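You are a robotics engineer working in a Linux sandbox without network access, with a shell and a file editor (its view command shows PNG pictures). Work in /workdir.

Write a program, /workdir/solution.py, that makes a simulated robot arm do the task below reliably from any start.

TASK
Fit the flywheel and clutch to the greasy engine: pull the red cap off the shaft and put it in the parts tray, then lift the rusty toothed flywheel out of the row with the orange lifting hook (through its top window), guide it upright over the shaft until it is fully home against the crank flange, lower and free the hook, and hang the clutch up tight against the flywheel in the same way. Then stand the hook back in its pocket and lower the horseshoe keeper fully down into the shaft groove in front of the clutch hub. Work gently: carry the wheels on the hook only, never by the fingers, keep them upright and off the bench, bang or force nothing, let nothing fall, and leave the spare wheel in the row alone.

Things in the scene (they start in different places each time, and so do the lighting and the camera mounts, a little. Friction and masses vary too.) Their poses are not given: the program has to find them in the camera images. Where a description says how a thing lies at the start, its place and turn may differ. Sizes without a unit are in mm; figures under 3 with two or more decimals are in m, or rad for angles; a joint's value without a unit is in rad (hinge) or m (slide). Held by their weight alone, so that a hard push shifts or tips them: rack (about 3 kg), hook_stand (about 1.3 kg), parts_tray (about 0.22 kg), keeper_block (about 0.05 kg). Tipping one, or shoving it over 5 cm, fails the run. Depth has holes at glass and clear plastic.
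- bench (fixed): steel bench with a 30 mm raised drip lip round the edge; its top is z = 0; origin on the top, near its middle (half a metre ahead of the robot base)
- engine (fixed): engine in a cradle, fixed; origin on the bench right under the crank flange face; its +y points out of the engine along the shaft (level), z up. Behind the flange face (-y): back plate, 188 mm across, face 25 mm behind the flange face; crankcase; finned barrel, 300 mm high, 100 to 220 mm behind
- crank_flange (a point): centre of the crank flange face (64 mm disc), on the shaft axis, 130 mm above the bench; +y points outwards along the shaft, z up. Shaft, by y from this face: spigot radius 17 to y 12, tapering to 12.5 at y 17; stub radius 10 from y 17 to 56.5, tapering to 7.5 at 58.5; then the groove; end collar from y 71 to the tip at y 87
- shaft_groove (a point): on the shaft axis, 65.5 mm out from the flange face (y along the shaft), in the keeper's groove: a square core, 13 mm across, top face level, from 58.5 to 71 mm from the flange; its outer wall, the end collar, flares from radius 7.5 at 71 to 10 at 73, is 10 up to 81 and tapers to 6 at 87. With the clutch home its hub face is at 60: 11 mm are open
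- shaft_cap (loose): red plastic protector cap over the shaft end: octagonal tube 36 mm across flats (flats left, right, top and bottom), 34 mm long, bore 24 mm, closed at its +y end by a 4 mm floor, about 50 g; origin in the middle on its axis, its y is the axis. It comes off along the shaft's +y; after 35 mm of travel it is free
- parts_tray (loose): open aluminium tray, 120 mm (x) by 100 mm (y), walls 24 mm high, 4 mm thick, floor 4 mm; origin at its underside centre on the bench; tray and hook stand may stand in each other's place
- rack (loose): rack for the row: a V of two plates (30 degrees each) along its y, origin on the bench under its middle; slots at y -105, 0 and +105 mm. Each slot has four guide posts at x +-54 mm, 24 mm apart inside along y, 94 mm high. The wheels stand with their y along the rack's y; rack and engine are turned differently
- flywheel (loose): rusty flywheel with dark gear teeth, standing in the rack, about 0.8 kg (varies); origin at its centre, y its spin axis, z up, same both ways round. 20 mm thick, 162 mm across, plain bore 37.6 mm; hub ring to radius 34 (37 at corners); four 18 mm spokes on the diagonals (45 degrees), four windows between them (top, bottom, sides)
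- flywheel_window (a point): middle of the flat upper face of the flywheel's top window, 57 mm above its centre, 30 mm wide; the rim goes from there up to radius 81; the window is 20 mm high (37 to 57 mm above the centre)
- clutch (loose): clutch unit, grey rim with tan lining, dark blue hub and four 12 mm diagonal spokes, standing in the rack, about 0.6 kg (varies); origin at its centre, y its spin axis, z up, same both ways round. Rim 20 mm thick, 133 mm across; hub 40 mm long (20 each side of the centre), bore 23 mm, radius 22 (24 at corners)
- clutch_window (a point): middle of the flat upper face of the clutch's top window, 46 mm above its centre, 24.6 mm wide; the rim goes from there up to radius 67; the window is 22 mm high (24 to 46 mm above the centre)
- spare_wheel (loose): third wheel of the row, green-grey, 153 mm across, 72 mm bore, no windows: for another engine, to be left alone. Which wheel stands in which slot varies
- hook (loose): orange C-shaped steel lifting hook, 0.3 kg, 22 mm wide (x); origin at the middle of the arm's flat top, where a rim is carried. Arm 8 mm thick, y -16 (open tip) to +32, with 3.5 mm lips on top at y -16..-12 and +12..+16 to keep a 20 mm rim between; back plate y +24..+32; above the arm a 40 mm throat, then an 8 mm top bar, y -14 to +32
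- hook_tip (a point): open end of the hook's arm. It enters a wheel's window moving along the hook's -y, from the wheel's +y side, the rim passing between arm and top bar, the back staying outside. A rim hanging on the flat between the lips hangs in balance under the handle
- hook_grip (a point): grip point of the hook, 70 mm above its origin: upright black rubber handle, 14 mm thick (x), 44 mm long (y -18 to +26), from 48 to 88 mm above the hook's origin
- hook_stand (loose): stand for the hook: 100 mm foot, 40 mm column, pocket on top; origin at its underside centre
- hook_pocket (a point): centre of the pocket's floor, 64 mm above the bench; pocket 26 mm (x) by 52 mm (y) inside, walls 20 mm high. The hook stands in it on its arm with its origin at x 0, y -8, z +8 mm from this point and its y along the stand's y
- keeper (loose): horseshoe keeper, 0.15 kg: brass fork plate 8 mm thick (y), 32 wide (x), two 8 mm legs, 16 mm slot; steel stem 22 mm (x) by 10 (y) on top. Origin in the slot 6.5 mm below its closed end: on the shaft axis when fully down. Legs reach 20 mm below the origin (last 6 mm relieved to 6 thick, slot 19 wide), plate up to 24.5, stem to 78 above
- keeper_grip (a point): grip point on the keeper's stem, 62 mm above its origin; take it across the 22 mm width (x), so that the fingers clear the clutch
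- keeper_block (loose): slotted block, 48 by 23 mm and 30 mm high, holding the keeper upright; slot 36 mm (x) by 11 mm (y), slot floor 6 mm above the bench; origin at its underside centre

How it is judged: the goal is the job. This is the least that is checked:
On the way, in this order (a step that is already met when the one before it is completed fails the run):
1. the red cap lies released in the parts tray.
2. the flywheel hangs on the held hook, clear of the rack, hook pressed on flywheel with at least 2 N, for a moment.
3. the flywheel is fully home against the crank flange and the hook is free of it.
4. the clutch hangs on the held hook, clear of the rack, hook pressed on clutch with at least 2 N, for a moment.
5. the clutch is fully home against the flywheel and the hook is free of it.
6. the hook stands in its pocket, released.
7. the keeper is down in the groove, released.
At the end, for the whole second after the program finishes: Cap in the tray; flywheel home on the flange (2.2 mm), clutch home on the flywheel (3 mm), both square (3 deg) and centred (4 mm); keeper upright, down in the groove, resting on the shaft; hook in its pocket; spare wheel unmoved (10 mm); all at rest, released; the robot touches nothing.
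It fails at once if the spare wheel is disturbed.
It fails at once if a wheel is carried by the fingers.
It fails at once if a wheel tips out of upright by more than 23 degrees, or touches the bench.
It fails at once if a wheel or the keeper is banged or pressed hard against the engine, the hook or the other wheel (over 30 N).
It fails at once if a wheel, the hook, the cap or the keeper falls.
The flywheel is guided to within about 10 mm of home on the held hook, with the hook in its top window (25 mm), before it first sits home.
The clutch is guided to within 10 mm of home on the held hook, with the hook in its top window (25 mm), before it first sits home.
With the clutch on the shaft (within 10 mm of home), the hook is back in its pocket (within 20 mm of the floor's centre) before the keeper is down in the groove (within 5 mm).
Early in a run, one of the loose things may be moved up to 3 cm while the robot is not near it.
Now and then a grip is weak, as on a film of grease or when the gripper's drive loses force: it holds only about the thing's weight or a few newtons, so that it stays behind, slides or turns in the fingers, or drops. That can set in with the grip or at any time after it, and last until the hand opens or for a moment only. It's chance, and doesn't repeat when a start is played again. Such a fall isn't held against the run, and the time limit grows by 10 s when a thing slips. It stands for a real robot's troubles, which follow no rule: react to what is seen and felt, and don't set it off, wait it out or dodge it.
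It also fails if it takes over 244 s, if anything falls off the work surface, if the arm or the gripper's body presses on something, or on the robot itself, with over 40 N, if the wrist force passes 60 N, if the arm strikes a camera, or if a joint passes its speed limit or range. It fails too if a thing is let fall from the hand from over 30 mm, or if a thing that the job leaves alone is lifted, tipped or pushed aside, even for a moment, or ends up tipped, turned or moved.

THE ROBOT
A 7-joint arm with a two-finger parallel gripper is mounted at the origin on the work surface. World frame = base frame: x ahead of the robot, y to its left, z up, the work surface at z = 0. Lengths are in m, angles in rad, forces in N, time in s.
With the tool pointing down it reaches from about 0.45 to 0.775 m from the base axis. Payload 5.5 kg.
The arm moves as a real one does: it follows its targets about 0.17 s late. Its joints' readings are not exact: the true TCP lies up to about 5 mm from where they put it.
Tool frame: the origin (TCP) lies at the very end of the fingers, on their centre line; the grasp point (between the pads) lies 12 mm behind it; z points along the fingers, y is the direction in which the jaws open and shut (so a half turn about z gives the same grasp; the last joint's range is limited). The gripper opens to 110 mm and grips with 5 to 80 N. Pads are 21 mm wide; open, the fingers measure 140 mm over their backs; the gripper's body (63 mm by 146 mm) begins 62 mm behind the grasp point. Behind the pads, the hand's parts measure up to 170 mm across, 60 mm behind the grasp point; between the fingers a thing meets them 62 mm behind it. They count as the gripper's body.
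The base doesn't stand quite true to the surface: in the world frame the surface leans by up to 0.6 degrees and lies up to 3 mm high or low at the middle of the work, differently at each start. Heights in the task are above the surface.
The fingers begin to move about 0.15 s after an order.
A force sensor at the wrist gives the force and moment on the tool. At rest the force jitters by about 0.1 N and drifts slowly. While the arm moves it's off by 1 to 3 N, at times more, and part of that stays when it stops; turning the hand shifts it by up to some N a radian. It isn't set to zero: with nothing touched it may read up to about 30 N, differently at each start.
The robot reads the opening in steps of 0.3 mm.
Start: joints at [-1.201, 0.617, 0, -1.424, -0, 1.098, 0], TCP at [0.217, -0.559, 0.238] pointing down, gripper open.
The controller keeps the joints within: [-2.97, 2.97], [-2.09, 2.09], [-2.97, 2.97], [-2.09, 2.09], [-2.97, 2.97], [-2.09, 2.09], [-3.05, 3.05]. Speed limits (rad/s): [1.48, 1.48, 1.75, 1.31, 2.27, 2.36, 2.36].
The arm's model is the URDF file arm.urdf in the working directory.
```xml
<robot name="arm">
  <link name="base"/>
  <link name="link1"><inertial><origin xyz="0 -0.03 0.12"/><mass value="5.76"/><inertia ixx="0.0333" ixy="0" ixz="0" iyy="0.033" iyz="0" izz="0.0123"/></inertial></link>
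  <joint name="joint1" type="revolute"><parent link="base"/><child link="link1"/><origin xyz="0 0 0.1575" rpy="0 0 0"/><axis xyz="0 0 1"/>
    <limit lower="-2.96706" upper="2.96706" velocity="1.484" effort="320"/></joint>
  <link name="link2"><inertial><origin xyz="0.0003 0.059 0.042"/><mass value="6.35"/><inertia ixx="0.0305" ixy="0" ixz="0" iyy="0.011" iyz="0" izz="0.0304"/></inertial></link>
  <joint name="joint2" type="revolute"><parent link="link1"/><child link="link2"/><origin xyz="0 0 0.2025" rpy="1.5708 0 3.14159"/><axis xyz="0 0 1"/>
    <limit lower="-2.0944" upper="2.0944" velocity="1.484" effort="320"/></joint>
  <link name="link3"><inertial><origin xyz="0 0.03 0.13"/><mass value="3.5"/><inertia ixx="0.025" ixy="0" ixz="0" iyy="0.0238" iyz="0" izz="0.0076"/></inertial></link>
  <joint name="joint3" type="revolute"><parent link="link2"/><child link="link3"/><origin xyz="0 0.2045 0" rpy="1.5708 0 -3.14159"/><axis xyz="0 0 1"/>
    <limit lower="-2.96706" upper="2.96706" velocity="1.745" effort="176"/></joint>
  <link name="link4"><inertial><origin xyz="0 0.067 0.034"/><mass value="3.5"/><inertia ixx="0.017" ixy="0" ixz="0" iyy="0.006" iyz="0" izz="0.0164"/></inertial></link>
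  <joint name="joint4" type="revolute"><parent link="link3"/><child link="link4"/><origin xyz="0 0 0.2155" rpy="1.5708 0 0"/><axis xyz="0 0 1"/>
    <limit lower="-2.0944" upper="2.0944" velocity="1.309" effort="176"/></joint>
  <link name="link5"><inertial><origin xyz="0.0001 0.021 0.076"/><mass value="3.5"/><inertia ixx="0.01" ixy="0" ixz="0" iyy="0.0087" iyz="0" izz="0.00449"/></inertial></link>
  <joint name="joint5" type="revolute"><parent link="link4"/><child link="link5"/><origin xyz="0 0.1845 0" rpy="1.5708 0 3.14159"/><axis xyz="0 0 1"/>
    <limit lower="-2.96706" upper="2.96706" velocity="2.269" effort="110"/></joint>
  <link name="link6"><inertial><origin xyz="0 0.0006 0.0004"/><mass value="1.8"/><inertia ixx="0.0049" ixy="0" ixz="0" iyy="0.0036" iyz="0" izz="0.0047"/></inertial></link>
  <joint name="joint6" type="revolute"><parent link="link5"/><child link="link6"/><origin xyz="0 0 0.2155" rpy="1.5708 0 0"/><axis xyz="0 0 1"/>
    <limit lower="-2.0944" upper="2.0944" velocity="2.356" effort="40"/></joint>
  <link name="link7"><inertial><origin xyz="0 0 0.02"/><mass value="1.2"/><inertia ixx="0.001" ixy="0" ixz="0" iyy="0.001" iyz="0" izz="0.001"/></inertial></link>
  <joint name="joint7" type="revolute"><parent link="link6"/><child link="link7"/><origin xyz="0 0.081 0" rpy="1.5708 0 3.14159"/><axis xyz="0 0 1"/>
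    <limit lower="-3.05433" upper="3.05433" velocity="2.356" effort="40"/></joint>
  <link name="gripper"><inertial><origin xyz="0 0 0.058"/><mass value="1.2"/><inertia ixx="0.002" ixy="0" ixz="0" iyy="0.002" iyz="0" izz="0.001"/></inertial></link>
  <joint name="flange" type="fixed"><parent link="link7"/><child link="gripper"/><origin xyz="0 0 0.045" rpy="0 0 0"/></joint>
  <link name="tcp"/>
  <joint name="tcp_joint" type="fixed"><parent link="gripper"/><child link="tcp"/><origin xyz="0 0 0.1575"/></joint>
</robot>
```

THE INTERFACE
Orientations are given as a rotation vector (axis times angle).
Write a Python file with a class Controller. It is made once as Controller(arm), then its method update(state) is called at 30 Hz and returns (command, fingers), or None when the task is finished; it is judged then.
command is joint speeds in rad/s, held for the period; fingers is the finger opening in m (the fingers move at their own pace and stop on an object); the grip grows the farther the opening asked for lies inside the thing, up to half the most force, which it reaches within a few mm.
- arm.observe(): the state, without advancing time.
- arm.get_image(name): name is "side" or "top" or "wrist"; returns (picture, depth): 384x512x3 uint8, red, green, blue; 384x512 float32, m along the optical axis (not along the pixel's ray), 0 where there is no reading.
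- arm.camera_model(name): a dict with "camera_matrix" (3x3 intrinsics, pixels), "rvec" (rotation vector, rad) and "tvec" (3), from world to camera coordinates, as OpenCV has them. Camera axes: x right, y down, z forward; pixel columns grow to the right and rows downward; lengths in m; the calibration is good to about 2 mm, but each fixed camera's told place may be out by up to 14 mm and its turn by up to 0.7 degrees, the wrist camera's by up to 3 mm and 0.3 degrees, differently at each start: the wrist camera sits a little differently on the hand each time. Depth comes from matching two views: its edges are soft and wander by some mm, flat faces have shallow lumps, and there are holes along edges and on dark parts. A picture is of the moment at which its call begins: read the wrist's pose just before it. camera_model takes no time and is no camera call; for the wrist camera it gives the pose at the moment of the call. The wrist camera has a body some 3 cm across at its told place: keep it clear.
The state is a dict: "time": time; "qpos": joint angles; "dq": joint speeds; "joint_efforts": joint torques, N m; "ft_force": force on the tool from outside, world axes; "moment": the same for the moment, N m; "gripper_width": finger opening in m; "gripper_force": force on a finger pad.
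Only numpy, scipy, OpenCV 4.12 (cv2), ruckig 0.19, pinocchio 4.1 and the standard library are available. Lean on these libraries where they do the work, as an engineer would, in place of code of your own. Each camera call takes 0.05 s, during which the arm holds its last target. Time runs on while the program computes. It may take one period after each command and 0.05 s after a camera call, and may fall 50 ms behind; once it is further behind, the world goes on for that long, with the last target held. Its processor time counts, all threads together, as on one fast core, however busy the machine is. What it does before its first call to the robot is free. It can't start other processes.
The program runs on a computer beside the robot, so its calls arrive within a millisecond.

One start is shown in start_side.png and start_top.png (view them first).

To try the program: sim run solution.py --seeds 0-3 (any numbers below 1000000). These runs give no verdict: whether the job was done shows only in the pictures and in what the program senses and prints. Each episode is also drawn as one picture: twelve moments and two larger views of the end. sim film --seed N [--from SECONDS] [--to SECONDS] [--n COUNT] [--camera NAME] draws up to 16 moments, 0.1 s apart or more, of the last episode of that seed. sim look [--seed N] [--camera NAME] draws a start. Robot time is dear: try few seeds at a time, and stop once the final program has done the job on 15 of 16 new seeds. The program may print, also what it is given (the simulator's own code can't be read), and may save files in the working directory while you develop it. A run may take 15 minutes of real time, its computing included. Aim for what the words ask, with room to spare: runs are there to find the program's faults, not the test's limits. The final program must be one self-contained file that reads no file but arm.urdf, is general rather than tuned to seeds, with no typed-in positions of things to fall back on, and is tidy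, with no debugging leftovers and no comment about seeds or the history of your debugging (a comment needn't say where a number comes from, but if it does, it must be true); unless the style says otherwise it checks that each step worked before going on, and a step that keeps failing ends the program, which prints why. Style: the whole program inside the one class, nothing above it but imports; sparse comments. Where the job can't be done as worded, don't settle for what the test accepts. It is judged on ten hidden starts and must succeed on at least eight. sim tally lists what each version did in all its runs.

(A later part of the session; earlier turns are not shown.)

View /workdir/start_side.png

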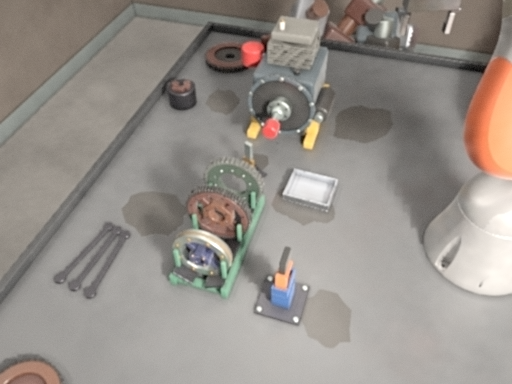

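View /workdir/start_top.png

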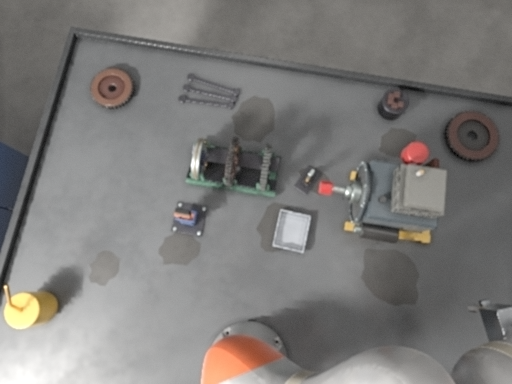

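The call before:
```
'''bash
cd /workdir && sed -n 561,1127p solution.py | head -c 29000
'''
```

```text
    def keeper_stands_at(self, place):
        view = self.look()
        keeper, count = self.fit(self.keeper_shape, place, [self.only(view, self.off_hand(view))],
                                 (self.X, self.Y, self.Z, self.RX), (8, 4, 1.5))
        error = np.linalg.inv(place) @ keeper
        return count > 200 and error[2, 3] < 2 and abs(error[1, 3]) < 3 and error[2, 2] > np.cos(np.radians(4))

    def view_keeper(self):
        yield from self.rise(345)
        self.opening = 110.
        views = []
        for dx, dy, z in ((-20, -50, 345), (-25, 20, 250)):
            x, y, _ = self.poses["keeper"][:3, 3]
            views.append((yield from self.look_from(self.frame(x + dx, y + dy, z))))
            keeper = self.spot("keeper", views)
        if keeper is None:
            raise RuntimeError("the keeper no longer stands where it was")
        return keeper, views

    def grip_keeper(self, keeper, views):
        """Returns the keeper's pose in the hand, or None if the fingers missed it."""
        others = [self.only(view, self.keeper_shape(self.local(keeper, view.points)) > 8) for view in views]
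        grasps = [keeper @ self.frame(z=z, rx=tilt) @ self.frame(z=-12)
                  for tilt in (0, -10, 10, -20, 20, -30, -40) for z in (64, 70)]
        grasp = self.roomy(grasps, others, 40)
        if grasp is None:
            raise RuntimeError("there is no room for the hand around the keeper")
        held = np.linalg.inv(grasp) @ keeper
        self.opening = 40.
        yield from self.approach(grasp, 45)
        keeper, _ = self.fit(self.keeper_shape, keeper, [views[-1], self.look()], gates=(4, 2))
        grasp = self.hand_for(keeper, held)
        yield from self.go(grasp @ self.frame(z=35), 60)
        yield from self.go(grasp, 60, 6)
        return held if (yield from self.grip(22)) else None

    def held_keeper(self, held):
        """The keeper's pose in the hand, given its last one, or None if it has gone."""
        if not self.holds(22):
            return None
        view = self.look()
        p = self.local(view.hand, view.points)
        near = [self.only(view, (np.abs(p[:, 0]) < 17) & (self.fingers_shape(p, view.opening) > 1.5))]
        starts = [view.hand @ self.frame(z=8, rx=tilt) @ self.frame(z=-8) @ held @ self.frame(z=-slide)
                  for tilt in (0, -12, 12) for slide in (0, 12)]
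        keeper, count = self.best_fit(self.keeper_shape, starts, near, (self.Y, self.Z, self.RX), (15, 6, 3, 1.5))
        if count < 300:
            raise RuntimeError("the keeper's place in the fingers cannot be made out")
        self.note_slip("keeper", view.hand @ held, keeper)
        return np.linalg.inv(view.hand) @ keeper

    def take_keeper(self, keeper, views):
        """Lifts the keeper from where it stands. Returns its pose in the hand, or None if it is left there."""
        wanted = yield from self.grip_keeper(keeper, views)
        if wanted is not None:
            grasp = self.hand()
            yield from self.go(self.shifted(grasp, keeper, z=8), 25)
            held = self.held_keeper(wanted)
            if held is not None:
                if np.linalg.norm((held - wanted)[:3, 3]) < 3 and self.state["gripper_force"] > 25:
                    yield from self.go(self.shifted(grasp, keeper, z=35), 80)
                    return held
                yield from self.touch(self.hand_for(grasp @ wanted, held), 4)
        yield from self.let_go(40, 50)

    def fit_keeper(self):
        keeper, views = yield from self.view_keeper()
        held = yield from self.take_keeper(keeper, views)
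        if held is None:
            return "it slipped in the fingers"
        groove = self.poses["engine"] @ self.frame(y=self.GROOVE + 0.3)
        yield from self.travel(self.hand_for(groove @ self.frame(y=8, z=125), held), 320)
        for y in (0, 1.5, -1.5):
            for z, speed in ((60, 150), (47, 50)):
                held = self.held_keeper(held)
                if held is None:
                    return "it fell from the fingers"
                yield from self.go(self.hand_for(groove @ self.frame(y=y, z=z), held), speed)
            caught = yield from self.touch(self.hand_for(groove @ self.frame(y=y, z=2), held), 5, 3)
            held = self.held_keeper(held)
            if not caught or held is None or self.local(groove, (self.hand() @ held)[:3, 3])[2] < 2:
                break
            self.report("the keeper caught on its way down")
            yield from self.go(self.shifted(self.hand(), groove, z=45), 30, 40)
        else:
            raise RuntimeError("the keeper does not go into the groove")
        if held is not None and not caught:
            yield from self.touch(self.shifted(self.hand(), groove, z=-4))
        yield from self.let_go(40, 50)
        if not self.keeper_stands_at(groove):
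            raise RuntimeError("the keeper is not down and upright in the groove")

    # Motion

    def forward(self, q):
        pin.framesForwardKinematics(self.model, self.data, q)
        tool = self.data.oMf[self.tcp].homogeneous.copy()
        tool[:3, 3] *= 1000
        return tool @ self.TOOL_TO_HAND

    def inverse(self, goal, q):
        q = q.copy()
        for _ in range(30):
            now = self.forward(q)
            error = np.r_[(goal[:3, 3] - now[:3, 3]) / 1000, pin.log3(goal[:3, :3] @ now[:3, :3].T)]
            if np.abs(error).max() < 1e-5:
                return q
            jacobian = pin.computeFrameJacobian(self.model, self.data, q, self.tcp, pin.LOCAL_WORLD_ALIGNED)
            jacobian = jacobian[:, self.MOVING_JOINTS]
            q[self.MOVING_JOINTS] += jacobian.T @ np.linalg.solve(jacobian @ jacobian.T + 1e-5 * np.eye(6), error)
        raise RuntimeError(f"the arm cannot reach {goal[:3, 3].round()}")

    def within_reach(self, hand):
        """Where the elbow can fold or stretch no further, leans the hand a little about the lower end of its load."""
        pivot = self.world(hand, np.array([0, 0, -60.]))
        across = np.array([-pivot[1], pivot[0], 0]) / np.hypot(*pivot[:2])
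        for _ in range(3):
            wrist = self.world(hand, self.WRIST_IN_HAND)
            reach = np.linalg.norm(wrist - self.SHOULDER)
            lack = np.clip(reach, *self.WRIST_REACH) - reach
            if lack == 0:
                break
            lean = np.eye(4)
            lean[:3, :3] = pin.exp3(across * lack * reach / (np.cross(across, wrist - pivot) @ (wrist - self.SHOULDER)))
            lean[:3, 3] = pivot - lean[:3, :3] @ pivot
            hand = lean @ hand
        return hand

    def hand(self):
        return self.forward(self.target)

    def force(self, samples=2):
        return np.mean(list(self.forces)[-samples:], 0)

    def move(self, goal, speed, stop, accel=800):
        """Straight move. Returns False if stop(change of force) ended it early."""
        start = self.hand()
        shift, turn = goal[:3, 3] - start[:3, 3], pin.log3(goal[:3, :3] @ start[:3, :3].T)

        def between(share):
            pose = np.eye(4)
            pose[:3, :3], pose[:3, 3] = pin.exp3(share * turn) @ start[:3, :3], start[:3, 3] + share * shift
            return self.within_reach(pose)

        path = [self.target]
        for share in np.linspace(0, 1, 13)[1:]:
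            path.append(self.inverse(between(share), path[-1]))
        if (np.abs(path) > self.JOINT_RANGE).any():
            raise RuntimeError(f"the way to {goal[:3, 3].round()} leaves the joint ranges")
        joint_time = 12 * np.max(np.abs(np.diff(path, axis=0)) / self.JOINT_SPEED)
        length = max(np.linalg.norm(shift), 150 * np.linalg.norm(turn), 0.01)
        limits = InputParameter(1)
        limits.target_position = [length]
        limits.max_velocity = [min(speed, 0.7 * length / max(joint_time, 1e-6))]
        limits.max_acceleration, limits.max_jerk = [accel], [6 * accel]
        profile = Trajectory(1)
        Ruckig(1).calculate(limits, profile)

        rest = self.force(4)
        for t in np.arange(self.PERIOD, profile.duration + 0.6, self.PERIOD):
            if stop(self.force() - rest):
                yield from self.halt()
                return False
            if t > profile.duration + 0.2 and self.tcp_speed() < 3:
                break
            yield self.inverse(between(profile.at_time(min(t, profile.duration))[0][0] / length), self.target)
        return True

    def tcp_speed(self):
        jacobian = pin.computeFrameJacobian(self.model, self.data, self.target, self.tcp, pin.LOCAL_WORLD_ALIGNED)
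        return 1000 * np.linalg.norm(jacobian[:3] @ self.state["dq"])

    def halt(self):
        here = np.array(self.state["qpos"])
        for _ in range(8):
            yield here

    def go(self, goal, speed=450, limit=12):
        if (yield from self.feel(goal, speed, limit)):
            raise RuntimeError(f"the hand met an obstacle at {self.hand()[:3, 3].round()}")

    def feel(self, goal, speed, limit, accel=800):
        """Returns True if a force from any side stopped the move."""
        return not (yield from self.move(goal, speed, lambda f: np.linalg.norm(f) > limit, accel))

    def touch(self, goal, speed=TOUCH_SPEED, limit=1.5):
        """Returns True if something from below stopped the move."""
        return not (yield from self.move(goal, speed, lambda f: f[2] > limit or np.linalg.norm(f) > 12))

    def rise(self, height):
        goal = self.hand()
        if goal[2, 3] < height - 15:
            goal[2, 3] = height
            yield from self.go(goal)

    def travel(self, goal, height):
        """Goes up to a safe height, across, and down to the goal."""
        yield from self.rise(height)
        above = goal.copy()
        above[2, 3] = max(goal[2, 3], height)
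        yield from self.go(above)
        if height > goal[2, 3]:
            yield from self.go(goal)

    def approach(self, goal, distance):
        """From the present height, comes down along the goal's own z to a distance short of it."""
        yield from self.go(goal @ self.frame(z=max(distance, (self.hand() - goal)[2, 3])))
        yield from self.go(goal @ self.frame(z=distance))

    def reachable(self, goal):
        try:
            return (np.abs(self.inverse(goal, self.target)) < self.JOINT_RANGE).all()
        except RuntimeError:
            return False

    def roomy(self, hands, views, opening, least=3):
        """The first reachable hand pose that keeps well clear of the seen points, or failing that the clearest."""
        points = np.vstack([view.points[self.off_hand(view)][::2] for view in views])
        points = points[np.abs(points - hands[0][:3, 3])[:, :2].max(1) < 220]
        best, most = None, least
        for hand in hands:
            leant = self.within_reach(hand)
            distances = np.r_[self.hand_shape(self.local(leant, points), opening), np.full(6, np.inf)]
            room = np.partition(distances, 5)[5]
            if room > most and self.reachable(leant):
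                best, most = hand, room
                if room > 12:
                    break
        return best

    def wait(self, seconds):
        for _ in range(round(seconds / self.PERIOD)):
            yield self.target

    def weigh(self):
        yield from self.wait(0.25)
        return self.force(6)

    def holds(self, size):
        return self.opening < size - 5 and abs(1000 * self.state["gripper_width"] - size) < 3.5

    def grip(self, size):
        while self.opening > size - 10:
            self.opening -= 1.5
            yield self.target
        yield from self.wait(0.35)
        return self.holds(size)

    def let_go(self, opening, retreat):
        while self.opening < opening:
            self.opening += 2
            yield self.target
        yield from self.wait(0.3)
        yield from self.go(self.hand() @ self.frame(z=retreat), 200)

    # Poses

    @staticmethod
    def frame(x=0., y=0., z=0., rx=0., ry=0., rz=0.):
        pose = np.eye(4)
        pose[:3, :3] = pin.exp3(np.radians([rx, ry, rz]))
        pose[:3, 3] = x, y, z
        return pose

    @staticmethod
    def local(pose, points):
        return (points - pose[:3, 3]) @ pose[:3, :3]

    @staticmethod
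    def world(pose, points):
        return points @ pose[:3, :3].T + pose[:3, 3]

    @staticmethod
    def hand_for(pose, held):
        return pose @ np.linalg.inv(held)

    @staticmethod
    def shifted(pose, axes, x=0., y=0., z=0.):
        pose = pose.copy()
        pose[:3, 3] += axes[:3, :3] @ (x, y, z)
        return pose

    @staticmethod
    def yaw(pose):
        return np.degrees(np.arctan2(pose[1, 0], pose[0, 0]))

    def standing(self, view, pose, height=None):
        """The pose set upright on the bench as this view sees it, at a height above it if one is given."""
        a, b, c = view.bench
        x, y, z = pose[:3, 3]
        z = z if height is None else a * x + b * y + c + height
        return self.frame(x, y, z, np.degrees(b), -np.degrees(a)) @ self.frame(rz=self.yaw(pose))

    # Shapes, as signed distances from points in the thing's own frame

    @staticmethod
    def meet(*distances):
        d = np.array(distances)
        return np.sqrt((np.maximum(d, 0) ** 2).sum(0)) + np.minimum(d.max(0), 0)

    @staticmethod
    def span(value, low, high):
        return np.abs(value - (low + high) / 2) - (high - low) / 2

    @staticmethod
    def polygon(p, sides):
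        step = 2 * np.pi / sides
        angle = (np.arctan2(p[:, 0], p[:, 2]) + step / 2) % step - step / 2
        return np.hypot(p[:, 0], p[:, 2]) * np.cos(angle)

    def box(self, p, half_x, y, z):
        return self.meet(np.abs(p[:, 0]) - half_x, self.span(p[:, 1], *y), self.span(p[:, 2], *z))

    def disc(self, p, radius, y):
        return self.meet(np.hypot(p[:, 0], p[:, 2]) - radius, self.span(p[:, 1], *y))

    def fingers_shape(self, p, opening):
        x, y = np.abs(p[:, 0]) - opening / 2, np.abs(p[:, 1]) - 10.5
        pads = self.meet(self.span(x, 0, 15), y, self.span(p[:, 2], 0, 25.5))
        return np.minimum(pads, self.meet(self.span(x, 3.5, 15), y, self.span(p[:, 2], 0, 74)))

    def hand_shape(self, p, opening):
        """Fingers, body and camera, each with the space above it."""
        camera = self.box(p - (-26, 0, 0), 20, (0, 85), (115, 400))
        return np.min([self.box(p, opening / 2 + 15, (-10.5, 10.5), (0, 400)),
                       self.box(p, 73, (-31.5, 31.5), (72, 400)), camera], 0)

    def engine_shape(self, p):
        parts = ((94, (-60, -25)), (32, (-40, 0)), (17, (-10, 12)), (14, (0, 16)), (10, (-10, 57)),
                 (6.5, (0, 87)), (10, (72, 82)))
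        return np.min([self.disc(p, *part) for part in parts], 0)

    def cap_shape(self, p):
        return self.meet(self.polygon(p, 8) - 18, np.abs(p[:, 1]) - 17)

    def capped_engine_shape(self, p):
        return np.minimum(self.engine_shape(p), self.cap_shape(p - (0, self.CAP_ON_SHAFT, 0)))

    def wheel_shape(self, p, wheel):
        r, y = np.hypot(p[:, 0], p[:, 2]), np.abs(p[:, 1])
        rim = self.meet(np.maximum(r - wheel.face, wheel.window - self.polygon(p, 12)), y - 10)
        teeth = self.meet(self.span(r, wheel.window + 5, wheel.radius), y - 8)
        hub = self.meet(np.maximum(self.polygon(p, 8) - wheel.hub, wheel.bore - r), y - wheel.half_length)
        diagonal = np.abs(np.abs(p[:, 0]) - np.abs(p[:, 2])) / np.sqrt(2)
        spokes = self.meet(diagonal - wheel.spoke / 2, self.span(r, wheel.hub - 2, wheel.window + 6), y - 8)
        return np.min([rim, teeth, hub, spokes], 0)

    def hook_shape(self, p):
        parts = ((7, (-18, 26), (46, 88)), (11, (-14, 32), (40, 48)), (11, (24, 32), (-8, 48)),
                 (11, (-16, 32), (-8, 0)))
        return np.min([self.box(p, *part) for part in parts], 0)

    def stand_shape(self, p):
        """In the frame of a hook that stands in the pocket."""
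        pocket = np.maximum(self.box(p, 17, (-22, 38), (-12, 12)), -self.box(p, 13, (-18, 34), (-8, 50)))
        return np.min([pocket, self.box(p, 20, (-12, 28), (-72, -12)), self.box(p, 50, (-42, 58), (-80, -66))], 0)

    def keeper_shape(self, p):
        fork = np.maximum(self.box(p, 16, (-4, 4), (-20, 24.5)), -self.box(p, 8, (-9, 9), (-30, 6.5)))
        return np.minimum(fork, self.box(p, 11, (-5, 5), (24.5, 78)))

    # Seeing

    def look(self):
        """The wrist camera's points above the bench, without the flying ones along depth edges."""
        state = self.arm.observe()
        camera = self.arm.camera_model("wrist")
        picture, depth = self.arm.get_image("wrist")
        hand = self.forward(np.array(state["qpos"]))
        to_camera = self.frame(*1000 * np.ravel(camera["tvec"]), *np.degrees(np.ravel(camera["rvec"])))
        lens = hand @ self.mount @ np.linalg.inv(to_camera @ hand)
        depth = 1000 * depth
        smooth = cv2.medianBlur(depth, 3)
        step = cv2.morphologyEx(smooth, cv2.MORPH_GRADIENT, np.ones((3, 3), np.uint8))
        v, u = np.nonzero((depth > 85) & (step < 4 + 0.035 * smooth))
        rays = np.c_[u, v, np.ones(len(u))] @ np.linalg.inv(camera["camera_matrix"]).T
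        points = self.world(lens, rays * depth[v, u, None])
        sample, bench = points[::23], np.zeros(3)
        for gate in (15, 6, 3, 2):
            flat = sample[np.abs(sample[:, 2] - sample[:, :2] @ bench[:2] - bench[2]) < gate]
            bench = np.linalg.lstsq(np.c_[flat[:, :2], np.ones(len(flat))], flat[:, 2], rcond=None)[0]
        height = points[:, 2] - points[:, :2] @ bench[:2] - bench[2]
        view = SimpleNamespace(points=points, height=height, hsv=cv2.cvtColor(picture, cv2.COLOR_RGB2HSV)[v, u],
                               bench=bench, eye=lens[:3, 3], hand=hand, opening=1000 * state["gripper_width"])
        return self.only(view, height > 3)

    def look_from(self, pose):
        yield from self.go(pose)
        return self.look()

    def calibrate_camera(self):
        view = self.look()
        shape = partial(self.fingers_shape, opening=view.opening)
        fingers, count = self.fit(shape, view.hand, [view], (self.X, self.Y, self.Z), (6, 3, 1.5))
        if count < 1000:
            raise RuntimeError("the wrist camera does not show the fingers")
        self.mount = np.linalg.inv(fingers) @ view.hand

    @staticmethod
    def only(view, mask):
        return SimpleNamespace(**{**vars(view), "points": view.points[mask], "height": view.height[mask],
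                                  "hsv": view.hsv[mask]})

    @staticmethod
    def red(view):
        hue, saturation, value = view.hsv.T
        return ((hue < 4) | (hue > 172)) & (saturation > 90) & (value > 110)

    @staticmethod
    def green(view):
        hue, saturation, _ = view.hsv.T
        return (hue > 50) & (hue < 90) & (saturation > 60)

    def off_hand(self, view):
        p = self.local(view.hand, view.points)
        clear = self.box(p, view.opening / 2 + 15, (-11, 11), (0, 200)) > 4
        if self.hook_in_hand is not None:
            clear &= self.hook_shape(self.local(self.hook_in_hand, p)) > 3
        return clear

    def near_shaft(self, engine, views, up_to=100):
        masks = (self.disc(self.local(engine, view.points), 76, (-38, up_to)) < 0 for view in views)
        return [self.only(view, mask & self.off_hand(view)) for view, mask in zip(views, masks)]

    def fit(self, shape, pose, views, free=(X, Y, Z, RZ), gates=(8, 4, 2)):
        """Refines a pose so that the shape meets the seen points. Returns it with the number of points met."""
        points, eyes = [], []
        for view in views:
            near = view.points[np.abs(view.points - pose[:3, 3]).max(1) < 115]
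            near = near[np.abs(shape(self.local(pose, near))) < gates[0] + 4]
            points.append(near)
            eyes.append(np.broadcast_to(view.eye, near.shape))
        stride = sum(map(len, points)) // 3000 + 1
        points, eyes = np.vstack(points)[::stride], np.vstack(eyes)[::stride]

        def change(values):
            full = np.zeros(6)
            full[list(free)] = values
            return self.frame(*full)

        for gate in gates:
            p = self.local(pose, points)
            sight = self.local(pose, eyes) - p
            distance = shape(p)
            p = p[(np.abs(distance) < gate) & (shape(p + 5e-4 * sight) > distance)]
            if len(p) < 20:
                return pose, 0
            result = least_squares(lambda values: shape(self.local(change(values), p)), np.zeros(len(free)),
                                   loss="cauchy", f_scale=gate / 3, ftol=1e-4, max_nfev=15)
            pose = pose @ change(result.x)
        return pose, stride * int((np.abs(result.fun) < 1.5).sum())

    def best_fit(self, shape, starts, *arguments):
        return max((self.fit(shape, start, *arguments) for start in starts), key=lambda fit: fit[1])

    def blobs(self, view, mask):
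        """Connected patches of the chosen points seen from above, each with x along its longer side."""
        view = self.only(view, mask)
        if len(view.points) < 12:
            return
        xy = view.points[:, :2]
        cells = tuple(((xy - xy.min(0)) / 4).astype(int).T)
        grid = np.zeros(np.max(cells, 1) + 1, bool)
        grid[cells] = True
        labels = ndimage.label(grid, np.ones((3, 3)))[0][cells]
        for label in np.flatnonzero(np.bincount(labels) >= 12):
            own = labels == label
            centre, (a, b), angle = cv2.minAreaRect(xy[own].astype(np.float32))
            yaw = (angle + 90 * (b > a) + 90) % 180 - 90
            yield SimpleNamespace(pose=self.frame(*centre, rz=yaw), length=max(a, b), width=min(a, b),
                                  top=np.percentile(view.height[own], 97), count=own.sum())

    def best_turn(self, shape, view, anchor, offset, turns):
        near = view.points[np.abs(view.points - anchor[:3, 3]).max(1) < 115]
        near = near[::len(near) // 1500 + 1]
        poses = [anchor @ self.frame(rz=turn) @ offset for turn in turns]
        return max(poses, key=lambda pose: np.exp(-(shape(self.local(pose, near)) / 3) ** 2).sum())

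    def spot(self, name, views, anywhere=False):
        """Finds a thing, near its last known place unless told otherwise. Returns its rough pose, or None."""
        scene = SimpleNamespace(bench=np.mean([view.bench for view in views], 0))
        parts = [self.only(view, self.off_hand(view)) for view in views]
        for field in ("points", "height", "hsv"):
            setattr(scene, field, np.concatenate([getattr(part, field) for part in parts]))
        reach = np.hypot(*scene.points[:, :2].T)
        scene = self.only(scene, (reach > 280) & (reach < 860))
        known = None if anywhere else self.poses.get(name)
        if known is not None:
            scene = self.only(scene, np.abs(scene.points - known[:3, 3])[:, :2].max(1) < 150)
        finder = {"engine": self.find_engine, "cap": self.find_cap, "hook": self.find_hook, "tray": self.find_tray,
                  "keeper": self.find_keeper, "flywheel": partial(self.find_wheel, self.FLYWHEEL),
                  "clutch": partial(self.find_wheel, self.CLUTCH)}[name]
        found = [(pose, score) for pose, score in finder(scene, parts)
                 if known is None or np.linalg.norm((pose - known)[:2, 3]) < 55]
        if not found:
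            return None
        self.poses[name] = max(found, key=lambda pair: pair[1])[0]
        return self.poses[name]

    def find_engine(self, scene, views):
        level = self.only(scene, (scene.height > 60) & (scene.height < 175))
        for blob in self.blobs(level, self.red(level)):
            if 25 < blob.length < 50 and blob.width > 20 and abs(blob.top - 147) < 8:
                cap = self.standing(scene, blob.pose, self.SHAFT_HEIGHT)
                engine = self.best_turn(self.capped_engine_shape, level, cap, self.frame(y=-self.CAP_ON_SHAFT),
                                        range(0, 360, 4))
                yield self.fit(self.capped_engine_shape, engine, self.near_shaft(engine, views))

    def find_cap(self, scene, views):
        for blob in self.blobs(scene, self.red(scene) & (scene.height < 175)):
            if 28 < blob.length < 52 and blob.width > 24 and blob.top > 28:
                cap = self.standing(scene, blob.pose, blob.top - 18)
                reds = [self.only(view, self.red(view)) for view in views]
                yield self.best_fit(self.cap_shape, [cap, cap @ self.frame(rz=90)], reds)
                yield self.fit(self.cap_shape, cap @ self.frame(rx=90), reds, (self.X, self.Y, self.Z, self.RY))

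    def find_wheel(self, wheel, scene, views):
        """The three wheels are told apart by how high they reach in the rack."""
        for blob in self.blobs(scene, (scene.height > 116) & ~self.red(scene)):
            if 95 < blob.length < 175 and blob.width < 36 and -4.5 < blob.top - wheel.racked - wheel.radius < 7:
                yield self.standing(scene, blob.pose, wheel.racked), blob.count

    def find_hook(self, scene, views):
        def shape(p):
            return np.minimum(self.hook_shape(p), self.stand_shape(p))

        for blob in self.blobs(scene, scene.height > 130):
            if 35 < blob.length < 60 and blob.width < 28 and abs(blob.top - 160) < 6:
                handle = self.standing(scene, blob.pose, self.HOOK_HEIGHT)
                for turn in (90, -90):
                    pose, _ = self.fit(shape, handle @ self.frame(rz=turn) @ self.frame(y=-4), views)
                    back = self.box(self.local(pose, scene.points), 13, (22, 36), (15, 50)) < 0
                    tip = self.box(self.local(pose, scene.points), 13, (-28, -14), (15, 50)) < 0
                    yield pose, back.sum() - tip.sum()

    def find_keeper(self, scene, views):
        def shape(p):
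            return np.minimum(self.keeper_shape(p), self.box(p, 24, (-11.5, 11.5), (-26, 4)))

        for blob in self.blobs(scene, scene.height > 80):
            if 14 < blob.length < 34 and blob.width < 22 and abs(blob.top - 78 - self.keeper_height) < 5.5:
                stem = self.standing(scene, self.frame(*blob.pose[:2, 3]), self.keeper_height)
                keeper = self.best_turn(shape, scene, stem, np.eye(4), range(-90, 90, 6))
                yield self.fit(shape, keeper, views, gates=(5, 3))

    def find_tray(self, scene, views):
        """Matches the outline of the tray's walls against a map of the low points."""
        cell, size = 3, 55
        low = self.only(scene, (scene.height > 11) & (scene.height < 105))
        if len(low.points) < 50:
            return
        corner = low.points[:, :2].min(0) - size * cell / 2
        cells = ((low.points[:, :2] - corner) / cell).round().astype(int)
        walls, other = np.zeros((2, *(cells.max(0) + size // 2 + 2)), np.float32)
        walls[tuple(cells.T)] = 1
        other[tuple(cells[(low.height > 30) | self.green(low)].T)] = 1
        grid = np.c_[cell * (np.indices((size, size)).reshape(2, -1).T - size // 2), np.zeros(size * size)]
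        for yaw in range(-90, 90, 5):
            p = np.abs(self.local(self.frame(rz=yaw), grid))
            outline = np.maximum(p[:, 0] - 58, p[:, 1] - 48).reshape(size, size)
            rim, floor = (np.float32(mask / mask.sum()) for mask in (np.abs(outline) < 3.5, outline < -9))
            match = cv2.matchTemplate(walls, rim - floor, cv2.TM_CCORR)
            match -= cv2.matchTemplate(other, rim + floor, cv2.TM_CCORR)
            _, score, _, (j, i) = cv2.minMaxLoc(match)
            if score > 0.4:
                centre = corner + cell * (np.array([i, j]) + size // 2)
                yield self.standing(scene, self.frame(*centre, rz=yaw), 0), score
```

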